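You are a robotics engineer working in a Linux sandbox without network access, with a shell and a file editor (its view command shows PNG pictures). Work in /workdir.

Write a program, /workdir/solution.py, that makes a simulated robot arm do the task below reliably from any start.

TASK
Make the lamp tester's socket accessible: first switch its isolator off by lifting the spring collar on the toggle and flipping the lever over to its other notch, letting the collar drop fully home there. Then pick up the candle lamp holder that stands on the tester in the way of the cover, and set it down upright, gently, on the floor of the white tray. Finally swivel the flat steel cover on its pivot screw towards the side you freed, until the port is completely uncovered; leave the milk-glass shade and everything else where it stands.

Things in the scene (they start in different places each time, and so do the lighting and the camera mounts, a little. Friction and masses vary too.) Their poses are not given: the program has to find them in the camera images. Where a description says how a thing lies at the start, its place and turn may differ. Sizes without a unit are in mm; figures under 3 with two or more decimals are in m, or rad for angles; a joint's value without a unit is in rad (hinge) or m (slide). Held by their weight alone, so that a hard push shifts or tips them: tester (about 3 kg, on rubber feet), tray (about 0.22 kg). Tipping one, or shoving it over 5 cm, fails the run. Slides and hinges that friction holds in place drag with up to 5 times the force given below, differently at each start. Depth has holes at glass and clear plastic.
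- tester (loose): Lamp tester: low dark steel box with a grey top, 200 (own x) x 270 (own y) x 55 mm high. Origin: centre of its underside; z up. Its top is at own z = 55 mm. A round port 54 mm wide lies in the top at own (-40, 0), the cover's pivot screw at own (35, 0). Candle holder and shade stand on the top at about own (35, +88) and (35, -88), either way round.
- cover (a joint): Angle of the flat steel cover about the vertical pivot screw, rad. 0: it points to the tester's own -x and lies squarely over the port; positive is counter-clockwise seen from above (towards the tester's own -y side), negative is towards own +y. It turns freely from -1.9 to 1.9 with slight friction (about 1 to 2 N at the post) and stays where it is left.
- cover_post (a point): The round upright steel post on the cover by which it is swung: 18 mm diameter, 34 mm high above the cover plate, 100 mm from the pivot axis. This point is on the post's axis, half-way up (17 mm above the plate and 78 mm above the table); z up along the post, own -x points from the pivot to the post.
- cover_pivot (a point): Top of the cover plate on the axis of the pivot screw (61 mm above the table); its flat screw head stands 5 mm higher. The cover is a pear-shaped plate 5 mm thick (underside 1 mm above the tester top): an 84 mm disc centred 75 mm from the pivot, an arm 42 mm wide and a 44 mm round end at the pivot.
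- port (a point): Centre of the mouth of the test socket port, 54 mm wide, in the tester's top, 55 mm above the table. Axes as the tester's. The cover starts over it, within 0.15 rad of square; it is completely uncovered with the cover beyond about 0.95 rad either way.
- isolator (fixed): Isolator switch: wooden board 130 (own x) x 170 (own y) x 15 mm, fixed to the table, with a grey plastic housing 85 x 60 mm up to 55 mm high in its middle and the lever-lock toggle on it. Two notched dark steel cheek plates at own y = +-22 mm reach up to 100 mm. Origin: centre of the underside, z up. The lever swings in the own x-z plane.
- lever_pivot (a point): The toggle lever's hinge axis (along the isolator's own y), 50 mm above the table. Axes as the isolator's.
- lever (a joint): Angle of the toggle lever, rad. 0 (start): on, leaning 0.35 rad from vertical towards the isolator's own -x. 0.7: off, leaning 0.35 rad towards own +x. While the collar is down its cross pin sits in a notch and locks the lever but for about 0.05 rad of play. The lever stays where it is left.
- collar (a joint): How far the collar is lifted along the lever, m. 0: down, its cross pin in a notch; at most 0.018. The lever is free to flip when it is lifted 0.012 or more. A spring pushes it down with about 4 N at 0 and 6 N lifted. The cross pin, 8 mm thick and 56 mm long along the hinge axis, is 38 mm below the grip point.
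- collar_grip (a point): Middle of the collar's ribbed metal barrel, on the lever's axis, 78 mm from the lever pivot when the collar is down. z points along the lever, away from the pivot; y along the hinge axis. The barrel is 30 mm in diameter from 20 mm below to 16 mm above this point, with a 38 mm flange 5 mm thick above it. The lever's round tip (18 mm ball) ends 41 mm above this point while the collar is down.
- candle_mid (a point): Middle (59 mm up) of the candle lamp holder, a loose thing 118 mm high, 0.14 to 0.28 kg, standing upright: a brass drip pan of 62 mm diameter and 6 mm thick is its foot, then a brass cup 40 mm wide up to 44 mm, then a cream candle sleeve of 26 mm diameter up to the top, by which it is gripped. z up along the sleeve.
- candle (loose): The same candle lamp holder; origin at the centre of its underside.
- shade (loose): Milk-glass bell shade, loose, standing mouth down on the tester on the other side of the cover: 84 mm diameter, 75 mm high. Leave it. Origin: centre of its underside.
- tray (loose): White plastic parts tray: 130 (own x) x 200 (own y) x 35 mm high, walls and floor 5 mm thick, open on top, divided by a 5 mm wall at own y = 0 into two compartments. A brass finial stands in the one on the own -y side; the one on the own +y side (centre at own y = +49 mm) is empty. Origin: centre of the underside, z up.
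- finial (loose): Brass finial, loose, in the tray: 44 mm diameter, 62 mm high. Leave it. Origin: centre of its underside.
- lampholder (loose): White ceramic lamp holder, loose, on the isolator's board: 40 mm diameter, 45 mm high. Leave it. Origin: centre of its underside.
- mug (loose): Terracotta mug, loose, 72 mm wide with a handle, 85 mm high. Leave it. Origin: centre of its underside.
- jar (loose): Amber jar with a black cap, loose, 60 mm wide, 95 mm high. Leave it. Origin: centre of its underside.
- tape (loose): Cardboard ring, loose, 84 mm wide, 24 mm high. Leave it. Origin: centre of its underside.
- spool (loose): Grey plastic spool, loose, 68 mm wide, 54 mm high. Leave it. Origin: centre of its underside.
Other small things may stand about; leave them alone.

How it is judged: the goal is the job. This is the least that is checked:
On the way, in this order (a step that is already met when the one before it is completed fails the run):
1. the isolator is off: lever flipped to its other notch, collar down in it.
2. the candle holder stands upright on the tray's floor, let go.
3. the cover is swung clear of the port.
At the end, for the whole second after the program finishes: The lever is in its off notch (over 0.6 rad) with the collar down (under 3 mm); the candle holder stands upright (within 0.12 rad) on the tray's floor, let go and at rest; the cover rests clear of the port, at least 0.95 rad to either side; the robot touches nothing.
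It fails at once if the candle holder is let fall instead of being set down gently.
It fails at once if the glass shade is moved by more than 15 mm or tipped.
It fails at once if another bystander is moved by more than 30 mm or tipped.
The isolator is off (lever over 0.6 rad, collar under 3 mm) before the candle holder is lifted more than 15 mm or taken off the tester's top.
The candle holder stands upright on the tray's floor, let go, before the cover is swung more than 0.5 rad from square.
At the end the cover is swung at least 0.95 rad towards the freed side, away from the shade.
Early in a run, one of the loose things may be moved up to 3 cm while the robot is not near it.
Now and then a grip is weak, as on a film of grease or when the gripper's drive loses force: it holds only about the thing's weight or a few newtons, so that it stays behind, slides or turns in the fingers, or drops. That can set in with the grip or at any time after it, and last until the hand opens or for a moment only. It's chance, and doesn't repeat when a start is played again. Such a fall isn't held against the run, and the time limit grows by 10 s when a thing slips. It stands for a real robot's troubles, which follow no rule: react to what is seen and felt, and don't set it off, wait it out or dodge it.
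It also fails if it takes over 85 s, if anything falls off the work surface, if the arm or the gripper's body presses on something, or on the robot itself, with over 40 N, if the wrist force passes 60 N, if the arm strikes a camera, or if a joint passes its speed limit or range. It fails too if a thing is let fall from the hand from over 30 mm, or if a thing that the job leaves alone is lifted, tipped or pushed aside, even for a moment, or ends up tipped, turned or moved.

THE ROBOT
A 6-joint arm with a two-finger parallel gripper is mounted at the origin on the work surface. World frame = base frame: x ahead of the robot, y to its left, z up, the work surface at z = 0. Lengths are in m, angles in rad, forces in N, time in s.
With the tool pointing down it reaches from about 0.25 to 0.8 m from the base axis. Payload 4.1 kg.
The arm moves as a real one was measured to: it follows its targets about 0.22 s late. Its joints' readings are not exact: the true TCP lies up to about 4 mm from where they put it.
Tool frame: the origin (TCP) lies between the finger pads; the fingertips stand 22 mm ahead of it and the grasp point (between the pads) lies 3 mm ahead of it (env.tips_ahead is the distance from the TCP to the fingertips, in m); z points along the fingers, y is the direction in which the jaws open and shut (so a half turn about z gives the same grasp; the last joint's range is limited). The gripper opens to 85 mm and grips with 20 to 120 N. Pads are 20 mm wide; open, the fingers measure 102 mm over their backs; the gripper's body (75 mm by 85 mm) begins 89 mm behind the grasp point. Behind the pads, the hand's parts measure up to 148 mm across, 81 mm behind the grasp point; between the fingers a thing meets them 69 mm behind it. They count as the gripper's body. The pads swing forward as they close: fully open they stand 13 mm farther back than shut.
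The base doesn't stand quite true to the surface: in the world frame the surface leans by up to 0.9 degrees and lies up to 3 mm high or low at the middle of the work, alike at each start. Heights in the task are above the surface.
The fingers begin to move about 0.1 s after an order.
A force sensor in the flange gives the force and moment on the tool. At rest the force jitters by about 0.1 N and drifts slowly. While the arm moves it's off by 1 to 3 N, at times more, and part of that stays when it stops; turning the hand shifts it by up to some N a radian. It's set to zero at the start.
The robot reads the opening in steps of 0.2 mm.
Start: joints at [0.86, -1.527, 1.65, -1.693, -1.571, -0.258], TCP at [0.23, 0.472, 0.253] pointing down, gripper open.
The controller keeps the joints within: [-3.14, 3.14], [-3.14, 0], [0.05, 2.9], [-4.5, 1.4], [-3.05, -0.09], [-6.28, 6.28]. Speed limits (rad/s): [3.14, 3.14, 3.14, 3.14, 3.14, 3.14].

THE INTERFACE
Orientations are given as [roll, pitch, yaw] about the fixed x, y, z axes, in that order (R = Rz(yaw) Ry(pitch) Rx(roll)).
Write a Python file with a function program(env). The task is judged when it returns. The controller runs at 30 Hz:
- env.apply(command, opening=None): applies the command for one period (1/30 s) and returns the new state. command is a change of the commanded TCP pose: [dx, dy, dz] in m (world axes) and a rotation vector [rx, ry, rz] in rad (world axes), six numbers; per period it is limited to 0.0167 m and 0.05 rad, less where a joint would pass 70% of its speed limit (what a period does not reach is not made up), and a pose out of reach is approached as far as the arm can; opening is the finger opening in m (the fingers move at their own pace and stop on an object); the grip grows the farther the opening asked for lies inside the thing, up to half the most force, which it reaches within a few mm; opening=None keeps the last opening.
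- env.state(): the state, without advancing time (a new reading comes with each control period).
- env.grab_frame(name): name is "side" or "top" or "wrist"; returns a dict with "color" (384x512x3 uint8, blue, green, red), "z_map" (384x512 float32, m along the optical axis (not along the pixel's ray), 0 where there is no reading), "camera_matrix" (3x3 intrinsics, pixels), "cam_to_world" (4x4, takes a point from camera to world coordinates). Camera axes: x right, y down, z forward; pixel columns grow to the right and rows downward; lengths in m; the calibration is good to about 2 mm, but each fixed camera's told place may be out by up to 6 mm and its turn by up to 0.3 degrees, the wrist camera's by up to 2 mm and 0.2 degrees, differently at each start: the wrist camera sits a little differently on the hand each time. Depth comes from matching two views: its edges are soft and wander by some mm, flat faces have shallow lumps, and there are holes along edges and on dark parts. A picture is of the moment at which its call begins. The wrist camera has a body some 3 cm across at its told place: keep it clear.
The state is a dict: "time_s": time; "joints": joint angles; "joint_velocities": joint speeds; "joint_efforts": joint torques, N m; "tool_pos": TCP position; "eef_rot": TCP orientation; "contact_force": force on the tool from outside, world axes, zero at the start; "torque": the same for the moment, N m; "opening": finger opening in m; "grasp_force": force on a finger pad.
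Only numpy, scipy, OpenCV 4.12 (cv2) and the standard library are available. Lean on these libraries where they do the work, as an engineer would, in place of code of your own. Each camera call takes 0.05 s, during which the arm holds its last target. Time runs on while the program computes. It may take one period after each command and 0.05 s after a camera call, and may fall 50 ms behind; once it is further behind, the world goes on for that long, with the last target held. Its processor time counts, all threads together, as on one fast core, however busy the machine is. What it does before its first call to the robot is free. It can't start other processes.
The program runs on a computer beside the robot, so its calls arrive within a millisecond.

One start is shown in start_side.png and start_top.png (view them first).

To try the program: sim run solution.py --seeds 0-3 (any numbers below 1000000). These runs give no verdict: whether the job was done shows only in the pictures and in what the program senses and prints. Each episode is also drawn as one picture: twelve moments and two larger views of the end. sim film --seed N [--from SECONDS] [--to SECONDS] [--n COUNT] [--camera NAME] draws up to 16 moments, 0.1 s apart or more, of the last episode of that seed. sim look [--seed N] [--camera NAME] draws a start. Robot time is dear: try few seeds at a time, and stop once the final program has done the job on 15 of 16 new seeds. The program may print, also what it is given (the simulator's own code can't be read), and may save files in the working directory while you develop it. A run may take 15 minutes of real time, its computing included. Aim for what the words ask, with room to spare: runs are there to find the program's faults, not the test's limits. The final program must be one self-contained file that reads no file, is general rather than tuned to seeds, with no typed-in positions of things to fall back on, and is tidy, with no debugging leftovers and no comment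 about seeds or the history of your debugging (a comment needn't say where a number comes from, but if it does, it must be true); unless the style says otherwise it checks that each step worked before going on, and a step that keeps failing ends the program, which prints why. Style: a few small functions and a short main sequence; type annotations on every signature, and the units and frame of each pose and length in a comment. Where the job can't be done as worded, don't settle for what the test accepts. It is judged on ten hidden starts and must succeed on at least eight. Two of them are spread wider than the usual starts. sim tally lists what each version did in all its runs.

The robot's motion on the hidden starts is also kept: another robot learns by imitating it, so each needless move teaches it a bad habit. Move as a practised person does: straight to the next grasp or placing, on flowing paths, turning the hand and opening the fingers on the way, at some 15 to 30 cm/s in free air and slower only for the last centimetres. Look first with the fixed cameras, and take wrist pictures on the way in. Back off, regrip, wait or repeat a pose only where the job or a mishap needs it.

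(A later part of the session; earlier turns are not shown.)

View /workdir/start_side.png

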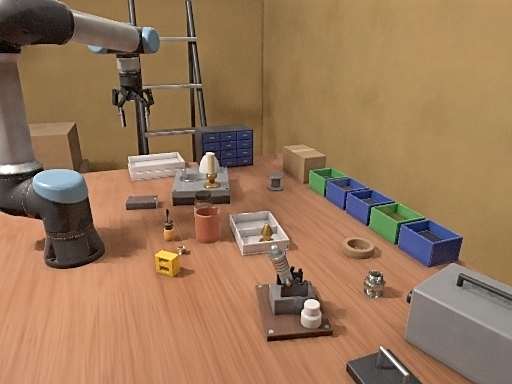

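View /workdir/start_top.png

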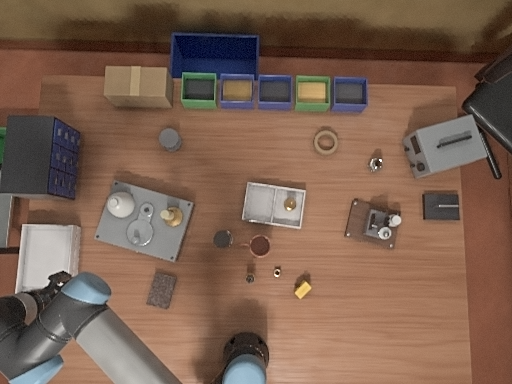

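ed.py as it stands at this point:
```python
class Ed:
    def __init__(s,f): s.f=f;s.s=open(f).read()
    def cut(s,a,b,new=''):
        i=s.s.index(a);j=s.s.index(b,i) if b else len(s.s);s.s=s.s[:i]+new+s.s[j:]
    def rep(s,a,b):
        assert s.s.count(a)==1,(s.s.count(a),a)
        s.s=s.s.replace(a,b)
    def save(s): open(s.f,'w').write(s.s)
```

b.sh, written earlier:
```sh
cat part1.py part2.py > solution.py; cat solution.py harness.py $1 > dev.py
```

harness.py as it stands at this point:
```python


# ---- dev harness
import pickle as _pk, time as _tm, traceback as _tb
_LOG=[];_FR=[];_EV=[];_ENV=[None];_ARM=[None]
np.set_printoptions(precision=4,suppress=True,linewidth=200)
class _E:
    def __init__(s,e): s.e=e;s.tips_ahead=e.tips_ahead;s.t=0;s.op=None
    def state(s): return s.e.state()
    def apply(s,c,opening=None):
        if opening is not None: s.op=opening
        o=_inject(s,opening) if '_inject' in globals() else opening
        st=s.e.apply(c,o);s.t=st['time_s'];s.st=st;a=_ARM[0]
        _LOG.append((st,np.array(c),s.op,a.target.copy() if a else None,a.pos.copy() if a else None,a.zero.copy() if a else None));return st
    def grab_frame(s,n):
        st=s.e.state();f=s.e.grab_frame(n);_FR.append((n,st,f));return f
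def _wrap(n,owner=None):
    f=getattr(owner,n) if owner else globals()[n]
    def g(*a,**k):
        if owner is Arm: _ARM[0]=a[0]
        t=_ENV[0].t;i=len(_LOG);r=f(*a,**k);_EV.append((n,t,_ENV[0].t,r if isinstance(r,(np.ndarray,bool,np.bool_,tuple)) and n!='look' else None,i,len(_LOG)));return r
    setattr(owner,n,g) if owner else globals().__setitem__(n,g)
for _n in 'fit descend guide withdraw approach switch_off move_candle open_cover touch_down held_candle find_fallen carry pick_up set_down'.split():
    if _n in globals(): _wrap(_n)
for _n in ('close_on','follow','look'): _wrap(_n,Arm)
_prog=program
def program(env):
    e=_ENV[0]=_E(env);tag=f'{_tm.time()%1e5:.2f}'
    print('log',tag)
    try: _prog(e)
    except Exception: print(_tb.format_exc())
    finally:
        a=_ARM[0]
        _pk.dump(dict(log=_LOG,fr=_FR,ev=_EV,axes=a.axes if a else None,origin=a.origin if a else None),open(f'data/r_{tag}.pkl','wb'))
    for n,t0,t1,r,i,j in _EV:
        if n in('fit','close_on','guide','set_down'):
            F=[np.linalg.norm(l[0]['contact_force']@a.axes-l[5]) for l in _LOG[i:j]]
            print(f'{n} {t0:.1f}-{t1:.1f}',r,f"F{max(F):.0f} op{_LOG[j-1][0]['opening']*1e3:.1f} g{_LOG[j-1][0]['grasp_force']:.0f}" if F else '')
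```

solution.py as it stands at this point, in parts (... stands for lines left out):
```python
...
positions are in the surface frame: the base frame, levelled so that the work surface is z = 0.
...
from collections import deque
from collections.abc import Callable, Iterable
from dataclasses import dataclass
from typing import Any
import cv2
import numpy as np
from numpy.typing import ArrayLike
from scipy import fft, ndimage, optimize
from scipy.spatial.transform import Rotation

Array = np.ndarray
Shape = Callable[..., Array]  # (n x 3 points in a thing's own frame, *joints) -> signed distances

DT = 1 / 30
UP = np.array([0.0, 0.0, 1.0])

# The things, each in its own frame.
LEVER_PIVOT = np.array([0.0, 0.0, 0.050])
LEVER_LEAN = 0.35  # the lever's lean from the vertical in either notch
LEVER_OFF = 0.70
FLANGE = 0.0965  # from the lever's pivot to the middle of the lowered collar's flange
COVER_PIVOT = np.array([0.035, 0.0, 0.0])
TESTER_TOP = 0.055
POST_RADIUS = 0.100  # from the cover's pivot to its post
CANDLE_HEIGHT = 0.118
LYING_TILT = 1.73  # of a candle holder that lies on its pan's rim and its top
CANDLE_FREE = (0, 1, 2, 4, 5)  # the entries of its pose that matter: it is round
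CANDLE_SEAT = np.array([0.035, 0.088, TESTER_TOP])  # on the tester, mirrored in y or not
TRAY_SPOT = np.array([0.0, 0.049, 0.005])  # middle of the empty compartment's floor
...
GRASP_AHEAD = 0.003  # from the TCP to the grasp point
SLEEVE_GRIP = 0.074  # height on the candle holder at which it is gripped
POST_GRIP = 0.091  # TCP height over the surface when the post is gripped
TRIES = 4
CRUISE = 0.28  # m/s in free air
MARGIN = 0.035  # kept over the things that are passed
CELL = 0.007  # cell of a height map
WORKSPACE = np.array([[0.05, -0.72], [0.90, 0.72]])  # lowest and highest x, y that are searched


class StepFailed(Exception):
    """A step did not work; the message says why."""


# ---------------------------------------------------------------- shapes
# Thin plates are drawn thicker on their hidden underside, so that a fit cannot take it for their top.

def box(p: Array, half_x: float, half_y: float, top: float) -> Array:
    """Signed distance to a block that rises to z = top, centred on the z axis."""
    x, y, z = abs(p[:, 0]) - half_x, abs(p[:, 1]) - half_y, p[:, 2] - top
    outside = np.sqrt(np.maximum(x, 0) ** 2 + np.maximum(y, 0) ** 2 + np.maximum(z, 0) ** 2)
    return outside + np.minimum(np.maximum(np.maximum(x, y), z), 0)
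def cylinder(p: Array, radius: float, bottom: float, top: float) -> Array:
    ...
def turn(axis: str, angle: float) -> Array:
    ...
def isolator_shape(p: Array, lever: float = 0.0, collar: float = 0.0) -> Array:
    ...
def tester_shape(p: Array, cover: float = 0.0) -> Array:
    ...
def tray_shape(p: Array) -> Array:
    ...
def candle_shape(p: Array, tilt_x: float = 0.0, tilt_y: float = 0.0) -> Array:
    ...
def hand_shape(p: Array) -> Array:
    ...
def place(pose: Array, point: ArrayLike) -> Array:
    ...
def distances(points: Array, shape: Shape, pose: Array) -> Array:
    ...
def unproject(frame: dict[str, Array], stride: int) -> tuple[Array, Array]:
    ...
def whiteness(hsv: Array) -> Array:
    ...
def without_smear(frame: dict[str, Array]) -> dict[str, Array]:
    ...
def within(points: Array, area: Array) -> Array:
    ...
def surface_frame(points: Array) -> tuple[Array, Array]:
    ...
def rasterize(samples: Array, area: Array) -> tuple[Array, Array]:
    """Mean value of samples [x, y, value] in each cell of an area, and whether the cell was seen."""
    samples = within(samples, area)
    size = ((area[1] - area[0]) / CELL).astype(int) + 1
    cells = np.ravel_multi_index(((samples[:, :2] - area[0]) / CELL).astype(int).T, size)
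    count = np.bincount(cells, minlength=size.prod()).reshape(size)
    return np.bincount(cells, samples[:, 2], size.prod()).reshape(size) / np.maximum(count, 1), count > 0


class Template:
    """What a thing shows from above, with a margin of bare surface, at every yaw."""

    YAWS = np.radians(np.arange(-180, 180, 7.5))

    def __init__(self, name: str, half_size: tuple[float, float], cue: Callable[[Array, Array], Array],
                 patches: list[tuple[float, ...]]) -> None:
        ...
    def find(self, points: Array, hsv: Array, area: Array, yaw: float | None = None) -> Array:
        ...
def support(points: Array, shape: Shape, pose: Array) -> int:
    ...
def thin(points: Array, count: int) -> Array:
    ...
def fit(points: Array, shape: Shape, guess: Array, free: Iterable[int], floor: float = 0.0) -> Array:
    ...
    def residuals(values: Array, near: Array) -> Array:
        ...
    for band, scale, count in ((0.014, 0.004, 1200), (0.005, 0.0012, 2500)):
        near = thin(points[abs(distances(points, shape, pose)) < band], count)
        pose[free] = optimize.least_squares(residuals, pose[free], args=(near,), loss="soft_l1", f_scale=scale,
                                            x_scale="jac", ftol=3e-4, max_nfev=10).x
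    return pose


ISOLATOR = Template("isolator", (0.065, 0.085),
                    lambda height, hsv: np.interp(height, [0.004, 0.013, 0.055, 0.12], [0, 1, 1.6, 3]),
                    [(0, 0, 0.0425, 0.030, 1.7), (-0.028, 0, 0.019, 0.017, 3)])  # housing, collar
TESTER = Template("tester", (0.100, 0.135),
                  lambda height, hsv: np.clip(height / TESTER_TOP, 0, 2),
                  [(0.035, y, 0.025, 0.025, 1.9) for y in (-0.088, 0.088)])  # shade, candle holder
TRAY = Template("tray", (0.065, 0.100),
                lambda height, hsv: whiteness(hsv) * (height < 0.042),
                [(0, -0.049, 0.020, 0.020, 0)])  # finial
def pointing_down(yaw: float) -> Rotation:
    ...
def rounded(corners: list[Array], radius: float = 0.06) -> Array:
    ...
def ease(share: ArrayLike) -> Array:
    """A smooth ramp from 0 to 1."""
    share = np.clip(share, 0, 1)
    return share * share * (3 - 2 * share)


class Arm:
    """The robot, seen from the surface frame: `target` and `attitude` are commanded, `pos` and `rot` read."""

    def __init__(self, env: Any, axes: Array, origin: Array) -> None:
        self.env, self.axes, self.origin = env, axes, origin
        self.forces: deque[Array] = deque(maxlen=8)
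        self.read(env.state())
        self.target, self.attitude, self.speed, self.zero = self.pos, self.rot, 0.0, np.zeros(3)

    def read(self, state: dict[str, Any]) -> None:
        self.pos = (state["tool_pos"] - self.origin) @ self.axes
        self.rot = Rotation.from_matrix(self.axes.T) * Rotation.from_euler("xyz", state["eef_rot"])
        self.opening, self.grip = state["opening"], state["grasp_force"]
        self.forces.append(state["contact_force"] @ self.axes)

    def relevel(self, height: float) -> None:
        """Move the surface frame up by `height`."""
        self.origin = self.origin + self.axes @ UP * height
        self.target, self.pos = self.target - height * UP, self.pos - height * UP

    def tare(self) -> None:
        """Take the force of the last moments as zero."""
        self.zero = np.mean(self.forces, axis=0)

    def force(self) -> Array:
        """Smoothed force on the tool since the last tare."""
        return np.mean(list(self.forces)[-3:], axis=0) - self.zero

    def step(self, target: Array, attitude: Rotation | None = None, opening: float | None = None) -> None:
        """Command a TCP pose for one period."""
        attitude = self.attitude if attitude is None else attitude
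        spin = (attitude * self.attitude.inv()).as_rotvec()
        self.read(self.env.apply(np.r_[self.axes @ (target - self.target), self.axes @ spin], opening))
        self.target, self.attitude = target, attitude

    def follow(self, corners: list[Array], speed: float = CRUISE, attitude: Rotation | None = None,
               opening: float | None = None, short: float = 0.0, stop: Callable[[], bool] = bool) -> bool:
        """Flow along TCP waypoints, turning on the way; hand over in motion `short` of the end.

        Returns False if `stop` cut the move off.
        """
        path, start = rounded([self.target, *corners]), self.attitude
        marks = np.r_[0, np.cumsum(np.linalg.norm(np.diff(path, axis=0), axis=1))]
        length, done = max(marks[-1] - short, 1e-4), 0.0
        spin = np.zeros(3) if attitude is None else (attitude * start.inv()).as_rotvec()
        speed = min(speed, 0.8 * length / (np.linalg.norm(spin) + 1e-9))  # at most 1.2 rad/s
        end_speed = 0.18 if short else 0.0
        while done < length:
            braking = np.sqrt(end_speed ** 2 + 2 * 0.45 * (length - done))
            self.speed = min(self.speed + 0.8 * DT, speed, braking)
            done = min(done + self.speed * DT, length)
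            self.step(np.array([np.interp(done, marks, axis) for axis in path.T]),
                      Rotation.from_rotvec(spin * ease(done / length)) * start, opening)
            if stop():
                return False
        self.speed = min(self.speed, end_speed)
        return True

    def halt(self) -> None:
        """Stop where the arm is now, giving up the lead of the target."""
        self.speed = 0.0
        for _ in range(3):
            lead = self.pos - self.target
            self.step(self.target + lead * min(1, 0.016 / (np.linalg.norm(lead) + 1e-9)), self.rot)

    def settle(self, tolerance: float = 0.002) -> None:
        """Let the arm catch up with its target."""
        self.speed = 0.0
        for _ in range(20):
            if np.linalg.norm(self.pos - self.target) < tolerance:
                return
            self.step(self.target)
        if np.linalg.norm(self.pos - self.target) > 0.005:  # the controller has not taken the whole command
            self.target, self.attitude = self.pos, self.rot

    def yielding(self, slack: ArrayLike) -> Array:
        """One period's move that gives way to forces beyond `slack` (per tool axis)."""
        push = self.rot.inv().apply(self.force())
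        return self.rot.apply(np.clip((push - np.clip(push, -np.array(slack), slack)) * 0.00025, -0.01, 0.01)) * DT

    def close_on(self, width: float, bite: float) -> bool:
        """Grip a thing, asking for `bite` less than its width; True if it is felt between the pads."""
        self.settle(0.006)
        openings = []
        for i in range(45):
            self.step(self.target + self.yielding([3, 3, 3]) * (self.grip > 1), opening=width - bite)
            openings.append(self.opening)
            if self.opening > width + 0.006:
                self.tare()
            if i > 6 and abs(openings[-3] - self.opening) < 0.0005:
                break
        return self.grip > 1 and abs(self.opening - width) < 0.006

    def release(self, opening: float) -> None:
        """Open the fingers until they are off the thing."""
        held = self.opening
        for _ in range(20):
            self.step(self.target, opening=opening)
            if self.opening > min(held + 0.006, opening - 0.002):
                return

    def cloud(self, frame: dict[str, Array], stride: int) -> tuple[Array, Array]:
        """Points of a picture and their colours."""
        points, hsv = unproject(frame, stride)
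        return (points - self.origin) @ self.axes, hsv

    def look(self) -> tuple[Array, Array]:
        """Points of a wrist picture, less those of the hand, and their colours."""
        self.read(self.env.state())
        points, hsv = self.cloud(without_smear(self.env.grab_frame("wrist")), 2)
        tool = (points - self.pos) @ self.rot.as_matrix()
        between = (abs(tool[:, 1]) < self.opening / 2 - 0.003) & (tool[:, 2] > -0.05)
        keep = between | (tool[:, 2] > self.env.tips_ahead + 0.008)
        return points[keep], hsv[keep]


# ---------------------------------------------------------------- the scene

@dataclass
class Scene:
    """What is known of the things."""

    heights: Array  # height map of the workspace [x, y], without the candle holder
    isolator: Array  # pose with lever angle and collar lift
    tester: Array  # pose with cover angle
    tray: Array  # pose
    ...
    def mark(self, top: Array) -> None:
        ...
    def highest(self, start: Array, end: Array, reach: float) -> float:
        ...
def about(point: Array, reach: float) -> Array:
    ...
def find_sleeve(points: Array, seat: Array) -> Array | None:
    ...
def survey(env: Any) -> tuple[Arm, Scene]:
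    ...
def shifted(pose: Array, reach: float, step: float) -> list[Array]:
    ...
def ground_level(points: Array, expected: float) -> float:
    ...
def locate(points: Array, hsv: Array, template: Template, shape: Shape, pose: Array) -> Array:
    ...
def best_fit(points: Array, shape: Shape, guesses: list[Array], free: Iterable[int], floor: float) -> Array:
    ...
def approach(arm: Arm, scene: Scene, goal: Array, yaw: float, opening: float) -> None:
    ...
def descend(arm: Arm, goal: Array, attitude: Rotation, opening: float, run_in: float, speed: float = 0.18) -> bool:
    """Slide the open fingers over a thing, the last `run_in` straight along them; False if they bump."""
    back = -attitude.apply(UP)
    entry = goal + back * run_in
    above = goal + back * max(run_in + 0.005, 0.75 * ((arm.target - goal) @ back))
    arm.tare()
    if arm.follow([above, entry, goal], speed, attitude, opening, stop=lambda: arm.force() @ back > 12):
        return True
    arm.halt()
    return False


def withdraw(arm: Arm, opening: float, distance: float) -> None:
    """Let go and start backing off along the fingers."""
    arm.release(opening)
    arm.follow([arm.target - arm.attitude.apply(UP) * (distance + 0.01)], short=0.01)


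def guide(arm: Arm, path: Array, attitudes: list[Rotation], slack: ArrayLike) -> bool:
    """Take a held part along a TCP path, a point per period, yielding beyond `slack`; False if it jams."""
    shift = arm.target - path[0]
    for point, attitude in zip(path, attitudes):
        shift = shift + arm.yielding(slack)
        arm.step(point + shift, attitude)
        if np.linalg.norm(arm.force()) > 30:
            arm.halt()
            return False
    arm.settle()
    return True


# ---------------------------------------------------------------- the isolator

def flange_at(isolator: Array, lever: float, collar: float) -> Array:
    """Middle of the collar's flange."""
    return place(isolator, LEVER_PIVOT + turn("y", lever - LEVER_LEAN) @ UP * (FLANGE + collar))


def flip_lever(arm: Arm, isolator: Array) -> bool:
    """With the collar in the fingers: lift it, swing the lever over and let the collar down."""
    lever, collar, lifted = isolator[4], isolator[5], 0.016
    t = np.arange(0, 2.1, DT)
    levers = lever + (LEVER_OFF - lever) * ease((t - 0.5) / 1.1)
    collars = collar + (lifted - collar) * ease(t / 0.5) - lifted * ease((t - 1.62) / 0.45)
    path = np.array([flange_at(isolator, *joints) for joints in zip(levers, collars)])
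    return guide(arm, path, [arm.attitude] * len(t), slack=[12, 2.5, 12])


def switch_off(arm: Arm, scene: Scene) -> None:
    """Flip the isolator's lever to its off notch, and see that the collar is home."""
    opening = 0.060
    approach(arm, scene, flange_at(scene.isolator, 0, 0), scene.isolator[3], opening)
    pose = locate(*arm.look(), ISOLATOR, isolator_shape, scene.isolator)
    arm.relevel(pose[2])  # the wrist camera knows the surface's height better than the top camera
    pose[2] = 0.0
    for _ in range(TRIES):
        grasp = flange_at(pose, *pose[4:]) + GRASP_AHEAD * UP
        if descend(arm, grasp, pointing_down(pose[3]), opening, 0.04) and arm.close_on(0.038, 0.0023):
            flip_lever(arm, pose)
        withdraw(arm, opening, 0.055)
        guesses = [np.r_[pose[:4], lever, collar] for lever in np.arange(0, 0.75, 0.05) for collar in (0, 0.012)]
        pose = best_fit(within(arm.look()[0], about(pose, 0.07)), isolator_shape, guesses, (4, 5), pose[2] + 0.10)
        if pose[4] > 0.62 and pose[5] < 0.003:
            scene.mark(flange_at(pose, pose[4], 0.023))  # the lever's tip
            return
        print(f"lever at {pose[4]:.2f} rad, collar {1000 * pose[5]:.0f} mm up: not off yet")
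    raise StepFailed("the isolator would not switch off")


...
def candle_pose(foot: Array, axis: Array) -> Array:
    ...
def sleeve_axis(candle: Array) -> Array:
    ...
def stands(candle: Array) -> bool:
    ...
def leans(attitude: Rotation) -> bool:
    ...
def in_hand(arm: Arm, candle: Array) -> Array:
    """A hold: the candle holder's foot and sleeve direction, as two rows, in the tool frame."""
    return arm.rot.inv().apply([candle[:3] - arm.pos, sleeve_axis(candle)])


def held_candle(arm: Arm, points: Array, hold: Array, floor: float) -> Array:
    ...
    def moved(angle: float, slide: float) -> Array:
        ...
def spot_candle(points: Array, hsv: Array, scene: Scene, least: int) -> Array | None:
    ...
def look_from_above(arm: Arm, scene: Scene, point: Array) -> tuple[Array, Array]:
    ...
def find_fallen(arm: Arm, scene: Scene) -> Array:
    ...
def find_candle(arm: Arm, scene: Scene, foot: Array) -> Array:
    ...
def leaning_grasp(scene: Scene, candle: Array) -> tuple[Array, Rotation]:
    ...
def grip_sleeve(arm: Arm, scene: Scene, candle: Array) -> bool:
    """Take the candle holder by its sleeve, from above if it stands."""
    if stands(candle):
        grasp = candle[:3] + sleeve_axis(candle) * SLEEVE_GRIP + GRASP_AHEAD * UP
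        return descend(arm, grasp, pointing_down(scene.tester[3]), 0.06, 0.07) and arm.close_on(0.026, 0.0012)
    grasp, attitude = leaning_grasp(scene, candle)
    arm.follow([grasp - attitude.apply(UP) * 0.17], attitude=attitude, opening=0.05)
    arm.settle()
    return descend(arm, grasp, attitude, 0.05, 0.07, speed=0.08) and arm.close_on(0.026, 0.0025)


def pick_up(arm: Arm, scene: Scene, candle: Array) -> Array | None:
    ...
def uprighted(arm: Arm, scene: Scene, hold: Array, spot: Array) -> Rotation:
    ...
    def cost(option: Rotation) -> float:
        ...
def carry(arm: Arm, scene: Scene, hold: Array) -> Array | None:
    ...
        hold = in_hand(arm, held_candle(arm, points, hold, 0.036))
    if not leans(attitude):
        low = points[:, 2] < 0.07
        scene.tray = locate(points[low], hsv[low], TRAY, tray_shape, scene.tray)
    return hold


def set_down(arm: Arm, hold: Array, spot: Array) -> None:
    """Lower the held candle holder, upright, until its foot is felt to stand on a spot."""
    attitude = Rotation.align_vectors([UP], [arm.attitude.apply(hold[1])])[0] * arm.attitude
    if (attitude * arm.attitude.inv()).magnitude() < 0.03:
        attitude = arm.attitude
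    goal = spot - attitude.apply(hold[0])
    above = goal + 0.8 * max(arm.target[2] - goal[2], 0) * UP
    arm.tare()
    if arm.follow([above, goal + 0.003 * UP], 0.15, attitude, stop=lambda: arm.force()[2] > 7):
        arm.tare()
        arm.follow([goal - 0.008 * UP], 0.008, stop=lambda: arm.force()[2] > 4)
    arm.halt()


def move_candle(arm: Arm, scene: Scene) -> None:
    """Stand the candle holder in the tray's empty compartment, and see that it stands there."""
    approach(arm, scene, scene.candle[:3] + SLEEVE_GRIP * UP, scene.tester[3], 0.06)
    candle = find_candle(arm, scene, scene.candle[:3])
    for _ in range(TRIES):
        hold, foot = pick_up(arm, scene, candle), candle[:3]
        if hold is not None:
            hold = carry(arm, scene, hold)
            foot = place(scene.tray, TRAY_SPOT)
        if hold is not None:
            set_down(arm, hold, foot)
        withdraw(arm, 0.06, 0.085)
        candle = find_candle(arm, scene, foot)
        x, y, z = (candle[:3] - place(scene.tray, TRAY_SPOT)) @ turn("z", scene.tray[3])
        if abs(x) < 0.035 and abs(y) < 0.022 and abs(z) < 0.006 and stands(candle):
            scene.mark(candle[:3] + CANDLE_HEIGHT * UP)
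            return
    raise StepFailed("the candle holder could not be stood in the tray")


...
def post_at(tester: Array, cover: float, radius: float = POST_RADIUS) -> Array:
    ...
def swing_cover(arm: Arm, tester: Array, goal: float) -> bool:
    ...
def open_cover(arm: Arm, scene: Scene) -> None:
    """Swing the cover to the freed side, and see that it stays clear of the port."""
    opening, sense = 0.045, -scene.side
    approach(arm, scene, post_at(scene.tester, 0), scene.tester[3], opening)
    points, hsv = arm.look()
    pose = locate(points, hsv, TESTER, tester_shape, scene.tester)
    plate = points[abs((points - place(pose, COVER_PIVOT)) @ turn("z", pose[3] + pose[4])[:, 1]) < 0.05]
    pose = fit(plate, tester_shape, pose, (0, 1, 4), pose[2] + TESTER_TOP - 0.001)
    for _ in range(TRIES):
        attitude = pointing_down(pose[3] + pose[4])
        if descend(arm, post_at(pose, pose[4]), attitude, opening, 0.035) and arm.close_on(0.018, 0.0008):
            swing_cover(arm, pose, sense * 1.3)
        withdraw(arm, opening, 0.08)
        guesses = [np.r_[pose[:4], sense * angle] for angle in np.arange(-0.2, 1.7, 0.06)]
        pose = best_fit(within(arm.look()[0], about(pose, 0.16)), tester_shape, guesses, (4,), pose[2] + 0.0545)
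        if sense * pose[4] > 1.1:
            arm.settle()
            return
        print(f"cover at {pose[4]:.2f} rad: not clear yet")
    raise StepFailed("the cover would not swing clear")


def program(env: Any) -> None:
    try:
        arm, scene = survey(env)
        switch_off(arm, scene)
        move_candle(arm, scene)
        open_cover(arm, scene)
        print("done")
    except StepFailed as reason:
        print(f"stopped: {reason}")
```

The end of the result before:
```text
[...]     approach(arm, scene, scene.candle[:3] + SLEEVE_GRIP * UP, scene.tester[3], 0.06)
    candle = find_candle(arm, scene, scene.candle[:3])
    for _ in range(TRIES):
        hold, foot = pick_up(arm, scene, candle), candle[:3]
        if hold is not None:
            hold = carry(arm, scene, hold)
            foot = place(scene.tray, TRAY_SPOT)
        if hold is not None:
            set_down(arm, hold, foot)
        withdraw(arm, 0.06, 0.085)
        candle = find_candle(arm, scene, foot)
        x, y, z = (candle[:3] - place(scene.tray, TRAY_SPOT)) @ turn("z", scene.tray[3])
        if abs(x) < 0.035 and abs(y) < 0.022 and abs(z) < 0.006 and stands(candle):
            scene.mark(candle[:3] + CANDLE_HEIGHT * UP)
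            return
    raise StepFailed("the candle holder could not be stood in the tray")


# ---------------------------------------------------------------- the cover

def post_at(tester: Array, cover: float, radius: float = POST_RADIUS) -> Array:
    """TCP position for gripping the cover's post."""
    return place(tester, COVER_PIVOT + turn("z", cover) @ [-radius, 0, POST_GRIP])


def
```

```bash
cd /workdir; python3 - <<'E'
from ed import Ed
e=Ed('part1.py')
e.cut("DT = 1 / 30","class StepFailed",'''DT = 1 / 30  # s, control period
UP = np.array([0.0, 0.0, 1.0])

# The things: m and rad, each in its own frame.
LEVER_PIVOT = np.array([0.0, 0.0, 0.050])
LEVER_LEAN = 0.35  # the lever's lean from the vertical in either notch
LEVER_OFF = 0.70
FLANGE = 0.0965  # from the lever's pivot to the middle of the lowered collar's flange
COLLAR_LIFT = 0.016  # frees the lever and stays short of the collar's stop
COVER_PIVOT = np.array([0.035, 0.0, 0.0])
COVER_OPEN = 1.3
TESTER_TOP = 0.055
POST_RADIUS = 0.100  # from the cover's pivot to its post
POST_GRIP = 0.091  # height of the TCP when the post is gripped
CANDLE_SEAT = np.array([0.035, 0.088, TESTER_TOP])  # on the tester, mirrored in y or not
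CANDLE_HEIGHT = 0.118
SLEEVE_GRIP = 0.074  # height on the candle holder at which it is gripped
LYING_TILT = 1.73  # of a candle holder that lies on its pan's rim and its top
CANDLE_FREE = (0, 1, 2, 4, 5)  # the entries of its pose that matter: it is round
TRAY_SPOT = np.array([0.0, 0.049, 0.005])  # middle of the empty compartment's floor

# The hand: m, in the tool frame. Grips are light, so that the pads slip before a jam overloads the wrist.
GRASP_AHEAD = 0.003  # from the TCP to the grasp point
OPEN = 0.060  # finger opening on the way to the collar and the sleeve
FLANGE_WIDTH, FLANGE_BITE = 0.038, 0.0023  # a thing's width, and how far inside it the fingers are sent
SLEEVE_WIDTH, SLEEVE_BITE = 0.026, 0.0012
POST_WIDTH, POST_BITE = 0.018, 0.0008

TRIES = 4
CRUISE = 0.28  # m/s in free air
MARGIN = 0.035  # m, kept over the things that are passed
CELL = 0.007  # m, cell of a height map
WORKSPACE = np.array([[0.05, -0.72], [0.90, 0.72]])  # m, surface frame: lowest and highest x, y searched


''')
e.rep("# Thin plates are","# Points and sizes are in m, in the thing's own frame; distances are negative inside.\n# Thin plates are")
e.rep('''(0.065, 0.085),
                    lambda''','''(0.065, 0.085),
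                    lambda''')
e.rep("at every yaw.\"\"\"","at every yaw (sizes in m).\"\"\"")
e.save()
e=Ed('part2.py')
e.rep("stop: Callable[[], bool] = bool)","stop: Callable[[], bool] | None = None)")
e.rep("            if stop():","            if stop is not None and stop():")
e.rep("def read(self, state: dict[str, Any]) -> None:\n","def read(self, state: dict[str, Any]) -> None:\n        \"\"\"Take in a state, which is given in the base frame.\"\"\"\n")
e.rep("        self.env, self.axes, self.origin = env, axes, origin\n","        self.env, self.axes, self.origin = env, axes, origin  # the surface frame, in the base frame (m)\n")
e.rep('''        return self.rot.apply(np.clip((push - np.clip(push, -np.array(slack), slack)) * 0.00025, -0.01, 0.01)) * DT''',
'''        excess = push - np.clip(push, -np.array(slack), slack)  # N, tool frame
        return self.rot.apply(np.clip(0.00025 * excess, -0.01, 0.01)) * DT''')
e.rep('"""What is known of the things."""','"""What is known of the things: m and rad, in the surface frame."""')
e.rep("    opening = 0.060\n    approach(arm, scene, flange_at(scene.isolator, 0, 0), scene.isolator[3], opening)","    approach(arm, scene, flange_at(scene.isolator, 0, 0), scene.isolator[3], OPEN)")
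e.rep("pointing_down(pose[3]), opening, 0.04) and arm.close_on(0.038, 0.0023)","pointing_down(pose[3]), OPEN, 0.04) and arm.close_on(FLANGE_WIDTH, FLANGE_BITE)")
e.rep("withdraw(arm, opening, 0.055)","withdraw(arm, OPEN, 0.055)")
e.rep("lever, collar, lifted = isolator[4], isolator[5], 0.016\n    t = np.arange(0, 2.1, DT)","lever, collar = isolator[4:]\n    t = np.arange(0, 2.1, DT)  # s")
e.rep("(lifted - collar) * ease(t / 0.5) - lifted *","(COLLAR_LIFT - collar) * ease(t / 0.5) - COLLAR_LIFT *")
e.rep("        return descend(arm, grasp, pointing_down(scene.tester[3]), 0.06, 0.07) and arm.close_on(0.026, 0.0012)","        attitude = pointing_down(scene.tester[3])\n        return descend(arm, grasp, attitude, OPEN, 0.07) and arm.close_on(SLEEVE_WIDTH, SLEEVE_BITE)")
e.rep("arm.close_on(0.026, 0.0025)","arm.close_on(SLEEVE_WIDTH, 2 * SLEEVE_BITE)")
e.rep("arm.close_on(0.018, 0.0008)","arm.close_on(POST_WIDTH, POST_BITE)")
e.rep("sense * 1.3","sense * COVER_OPEN")
e.rep("scene.tester[3], 0.06)\n    candle","scene.tester[3], OPEN)\n    candle")
e.rep("foot and sleeve direction, as two rows","foot (m) and sleeve direction, as two rows")
e.rep('''spot: Array) -> None:
    """Lower the held candle holder, upright, until its foot is felt to stand on a spot."""''','''spot: Array) -> bool:
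    """Lower the held candle holder, upright, until it is felt to touch; False if that is above the spot."""''')
e.cut('''    arm.halt()


def move_candle''','''def move_candle''','''    arm.halt()
    if arm.pos[2] < goal[2] + 0.003:
        return True
    return bool(held_candle(arm, arm.look()[0], hold, spot[2] + 0.008)[2] < spot[2] + 0.003)  # it may have slid


def deliver(arm: Arm, scene: Scene, hold: Array) -> None:
    """Take the held candle holder to the tray's floor; returns once it stands there or is lost."""
    for _ in range(TRIES):
        hold = carry(arm, scene, hold)
        if hold is None or set_down(arm, hold, place(scene.tray, TRAY_SPOT)):
            return
        print("the candle holder touched above the tray's floor: lifting it again")
    raise StepFailed("the candle holder does not get down to the tray's floor")


''')
e.cut("            hold = carry(arm, scene, hold)\n            foot","        candle = find_candle(arm, scene, foot)",'''            deliver(arm, scene, hold)
            foot = place(scene.tray, TRAY_SPOT)
        withdraw(arm, OPEN, 0.085)
''')
e.rep('''@ turn("z", scene.tray[3])
''','''@ turn("z", scene.tray[3])  # the tray's axes
''')
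e.rep("def program(env: Any) -> None:\n","def program(env: Any) -> None:\n    \"\"\"Do the job; a step that keeps failing ends it.\"\"\"\n")
e.save()
e=Ed('harness.py')
e.rep("_prog=program","""_f0=Template.find
import sys as _sys
def _find(self,*a,**k):
    def prof(fr,ev,arg):
        if ev=='return' and fr.f_code is _f0.__code__: _MM.append((self.name[:4],round(float(fr.f_locals['mismatch'].min()),2)))
    _sys.setprofile(prof)
    try: return _f0(self,*a,**k)
    finally: _sys.setprofile(None)
_MM=[];Template.find=_find
_prog=program""")
e.rep("    for n,t0,t1,r,i,j in _EV:","    print(_MM)\n    for n,t0,t1,r,i,j in _EV:")
e.save()
E
cat > inj3.py <<'E'
_s0=survey
def survey(env):
    arm,sc=_s0(env);g=np.random.default_rng(int(sc.tray[0]*1e4))
    a,b=g.uniform(0,6.28,2);print('shift',a,b)
    for p,h in((sc.tester,a),(sc.candle,a),(sc.tray,b)): p[:2]+=.03*np.array([np.cos(h),np.sin(h)])
    return arm,sc
E
sh b.sh inj3.py; awk 'length>120' solution.py; sim run dev.py --seeds 21-24
```

```text
seed 21: ran (22.93 s, 0.15 s of it while the program computed)
  peaks (forces smoothed over 0.04 s; joint_speed as a share of its limit): {'wrist_N': 11.1, 'joint_speed': 0.38}
  printed:
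    log 18135.64
    shift 4.893157374753319 2.4945358609440884
    done
    [('isol', 0.09), ('test', 0.07), ('tray', 0.07), ('isol', 0.06), ('tray', 0.14), ('test', 0.09)]
    fit 2.7-2.7 [ 0.5348  0.3846  0.     -0.7817 -0.0012  0.0002] 
    close_on 3.5-4.0 True F8 op36.2 g22
    guide 4.0-6.3 True F9 op36.2 g22
    fit 6.8-6.8 [ 0.5348  0.3846  0.     -0.7817  0.702   0.0007] 
    fit 9.8-9.8 [ 0.3964 -0.3965  0.0588  0.      0.0008 -0.0052] 
    close_on 10.6-11.2 True F4 op25.2 g22
    fit 11.5-11.5 [ 0.3959 -0.3966  0.075   0.     -0.0098 -0.0129] 
    fit 13.8-13.8 [ 0.5038  0.0361  0.1332  0.      0.0012 -0.0026] 
    fit 13.8-13.8 [ 0.5325 -0.0189  0.0013  0.1487] 
    set_down 13.8-15.2 True F14 op25.2 g23
    fit 15.8-15.8 [ 0.5258  0.0306  0.0062  0.      0.0029 -0.0109] 
    fit 17.2-17.2 [ 0.4302 -0.3128  0.0033 -0.4987 -0.072 ] 
    fit 17.2-17.2 [ 0.43   -0.3116  0.0033 -0.4987 -0.0631] 
    close_on 18.0-18.6 True F6 op17.4 g8
    guide 18.6-20.6 True F9 op17.4 g8
    fit 21.2-21.2 [ 0.43   -0.3116  0.0033 -0.4987  1.2901] 
seed 22: ran (20.17 s, 0.16 s of it while the program computed)
  peaks (forces smoothed over 0.04 s; joint_speed as a share of its limit): {'wrist_N': 13.11, 'joint_speed': 0.4}
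  printed:
    log 18135.74
    shift 5.797694860647998 0.5821804015230438
    done
    [('isol', 0.06), ('test', 0.07), ('tray', 0.1), ('isol', 0.06), ('tray', 0.21), ('test', 0.09)]
    fit 1.3-1.3 [ 0.4747  0.3574  0.      0.5462 -0.0194 -0.0001] 
    close_on 2.1-2.6 True F16 op36.2 g22
    guide 2.6-4.8 True F13 op36.2 g22
    fit 5.4-5.4 [ 0.4747  0.3574  0.      0.5462  0.6798 -0.001 ] 
    fit 7.5-7.5 [ 0.454  -0.165   0.0548  0.     -0.0022 -0.0191] 
    close_on 8.3-8.9 True F5 op25.2 g22
    fit 9.3-9.3 [ 0.4528 -0.1649  0.0713  0.      0.0102 -0.0085] 
    fit 10.7-10.7 [ 0.6326  0.0426  0.1182  0.      0.0026 -0.0035] 
    fit 10.7-10.7 [ 0.6169  0.0131  0.0001 -0.3383] 
    set_down 10.7-12.1 True F12 op25.2 g23
    fit 12.8-12.8 [ 0.633   0.0597  0.0048  0.      0.0127 -0.0055] 
    fit 14.4-14.4 [ 0.4737 -0.2549  0.0006  0.6221 -0.0225] 
    fit 14.4-14.4 [ 0.4729 -0.2536  0.0006  0.6221 -0.0041] 
    close_on 15.3-15.8 True F8 op17.4 g8
    guide 15.8-17.8 True F14 op17.4 g8
    fit 18.5-18.5 [ 0.4729 -0.2536  0.0006  0.6221 -1.2968] 
seed 23: ran (21.34 s, 0.09 s of it while the program computed)
  peaks (forces smoothed over 0.04 s; joint_speed as a share of its limit): {'wrist_N': 18.51, 'joint_speed': 0.4}
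  printed:
    log 18136.17
    shift 3.236214608301373 6.20806267244108
    done
    [('isol', 0.06), ('test', 0.06), ('tray', 0.08), ('isol', 0.07), ('tray', 0.1), ('test', 0.1)]
    fit 2.6-2.6 [ 0.6872  0.023   0.     -0.6753  0.005  -0.0002] 
    close_on 3.3-3.9 True F17 op36.2 g22
    guide 3.9-6.1 True F13 op36.2 g21
    fit 6.7-6.7 [ 0.6872  0.023   0.     -0.6753  0.7001  0.0007] 
    fit 7.8-7.8 [ 0.5207  0.2165  0.0552  0.     -0.0028 -0.0013] 
    close_on 8.7-9.3 True F4 op25.2 g22
    fit 9.6-9.6 [ 0.5212  0.2159  0.0713  0.     -0.0042 -0.0056] 
    fit 11.4-11.4 [ 0.5246 -0.1487  0.1101  0.     -0.0019 -0.0016] 
    fit 11.4-11.4 [ 0.491  -0.233  -0.0005 -0.1099] 
    set_down 11.4-12.8 True F15 op25.2 g23
    fit 13.5-13.5 [ 0.4964 -0.184   0.0047  0.      0.0001 -0.0072] 
    fit 15.4-15.4 [ 0.5354  0.3129  0.0003 -0.5464 -0.0144] 
    fit 15.4-15.4 [ 0.5354  0.3128  0.0003 -0.5464 -0.0149] 
    close_on 16.3-16.9 True F7 op17.4 g8
    guide 16.9-19.0 True F16 op17.4 g8
    fit 19.7-19.7 [ 0.5354  0.3128  0.0003 -0.5464  1.2884] 
seed 24: ran (22.59 s, 0.07 s of it while the program computed)
  peaks (forces smoothed over 0.04 s; joint_speed as a share of its limit): {'wrist_N': 22.42, 'joint_speed': 0.39}
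  printed:
    log 18137.57
    shift 1.358625897213895 3.0076317196752838
    done
    [('isol', 0.05), ('test', 0.07), ('tray', 0.07), ('isol', 0.07), ('tray', 0.09), ('test', 0.09)]
    fit 2.7-2.7 [ 0.6681 -0.0556  0.     -0.3396 -0.0189 -0.0002] 
    close_on 3.4-4.0 True F29 op36.2 g22
    guide 4.0-6.2 True F23 op36.2 g22
    fit 6.8-6.8 [ 0.6681 -0.0556  0.     -0.3396  0.6837 -0.0009] 
    fit 8.4-8.4 [ 0.5845  0.2896  0.054   0.     -0.005   0.0013] 
    close_on 9.2-9.8 True F3 op25.2 g22
    fit 10.1-10.1 [ 0.5862  0.2914  0.0696  0.     -0.     -0.0155] 
    fit 12.4-12.4 [ 0.4472 -0.1598  0.1243  0.      0.0003 -0.0067] 
    fit 12.4-12.4 [ 0.4795 -0.2408 -0.001  -0.0551] 
    set_down 12.4-13.9 True F17 op25.2 g24
    fit 14.6-14.6 [ 0.4822 -0.1918  0.0036  0.      0.004  -0.0197] 
    fit 17.0-17.0 [ 0.5713  0.3868 -0.0012 -0.2125  0.1176] 
    fit 17.0-17.0 [ 0.5708  0.3869 -0.0012 -0.2125  0.1214] 
    close_on 17.8-18.4 True F8 op17.4 g8
    guide 18.4-20.2 True F20 op17.4 g8
    fit 20.9-20.9 [ 0.5708  0.3869 -0.0012 -0.2125  1.2473] 
seed 21 drawn, picture: /workdir/pics/film_65_21.png
seed 22 drawn, picture: /workdir/pics/film_65_22.png
seed 23 drawn, picture: /workdir/pics/film_65_23.png
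seed 24 drawn, picture: /workdir/pics/film_65_24.png
4 run
```

```bash
cd /workdir; python3 - <<'E'
from ed import Ed
e=Ed('part2.py')
e.rep("abs(openings[-3] - self.opening) < 0.0005:","abs(openings[-3] - self.opening) < 0.0005 and np.linalg.norm(self.force()) < 20:")
e.save()
E
sh b.sh; sim run solution.py --seeds 100-107
```

```text
seed 100: ran (20.02 s, 0.1 s of it while the program computed)
  peaks (forces smoothed over 0.04 s; joint_speed as a share of its limit): {'wrist_N': 16.16, 'joint_speed': 0.4}
  printed:
    done
seed 101: ran (24.27 s, 0.12 s of it while the program computed)
  peaks (forces smoothed over 0.04 s; joint_speed as a share of its limit): {'wrist_N': 12.81, 'joint_speed': 0.35}
  printed:
    done
seed 102: ran (21.6 s, 0.15 s of it while the program computed)
  peaks (forces smoothed over 0.04 s; joint_speed as a share of its limit): {'wrist_N': 13.78, 'joint_speed': 0.39}
  printed:
    done
seed 103: ran (20.28 s, 0.1 s of it while the program computed)
  peaks (forces smoothed over 0.04 s; joint_speed as a share of its limit): {'wrist_N': 10.68, 'joint_speed': 0.34}
  printed:
    done
seed 104: ran (23.29 s, 0.07 s of it while the program computed)
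  peaks (forces smoothed over 0.04 s; joint_speed as a share of its limit): {'wrist_N': 12.21, 'joint_speed': 0.38}
  printed:
    done
seed 105: ran (19.66 s, 0.11 s of it while the program computed)
  peaks (forces smoothed over 0.04 s; joint_speed as a share of its limit): {'wrist_N': 15.33, 'joint_speed': 0.39}
  printed:
    done
seed 106: ran (20.17 s, 0.15 s of it while the program computed)
  peaks (forces smoothed over 0.04 s; joint_speed as a share of its limit): {'wrist_N': 18.5, 'joint_speed': 0.41}
  printed:
    done
seed 107: ran (24.08 s, 0.1 s of it while the program computed)
  peaks (forces smoothed over 0.04 s; joint_speed as a share of its limit): {'wrist_N': 13.14, 'joint_speed': 0.31}
  printed:
    done
seed 100 drawn, picture: /workdir/pics/film_73_100.png
seed 101 drawn, picture: /workdir/pics/film_73_101.png
seed 102 drawn, picture: /workdir/pics/film_73_102.png
seed 103 drawn, picture: /workdir/pics/film_73_103.png
seed 104 drawn, picture: /workdir/pics/film_73_104.png
seed 105 drawn, picture: /workdir/pics/film_73_105.png
seed 106 drawn, picture: /workdir/pics/film_73_106.png
seed 107 drawn, picture: /workdir/pics/film_73_107.png
8 run
```

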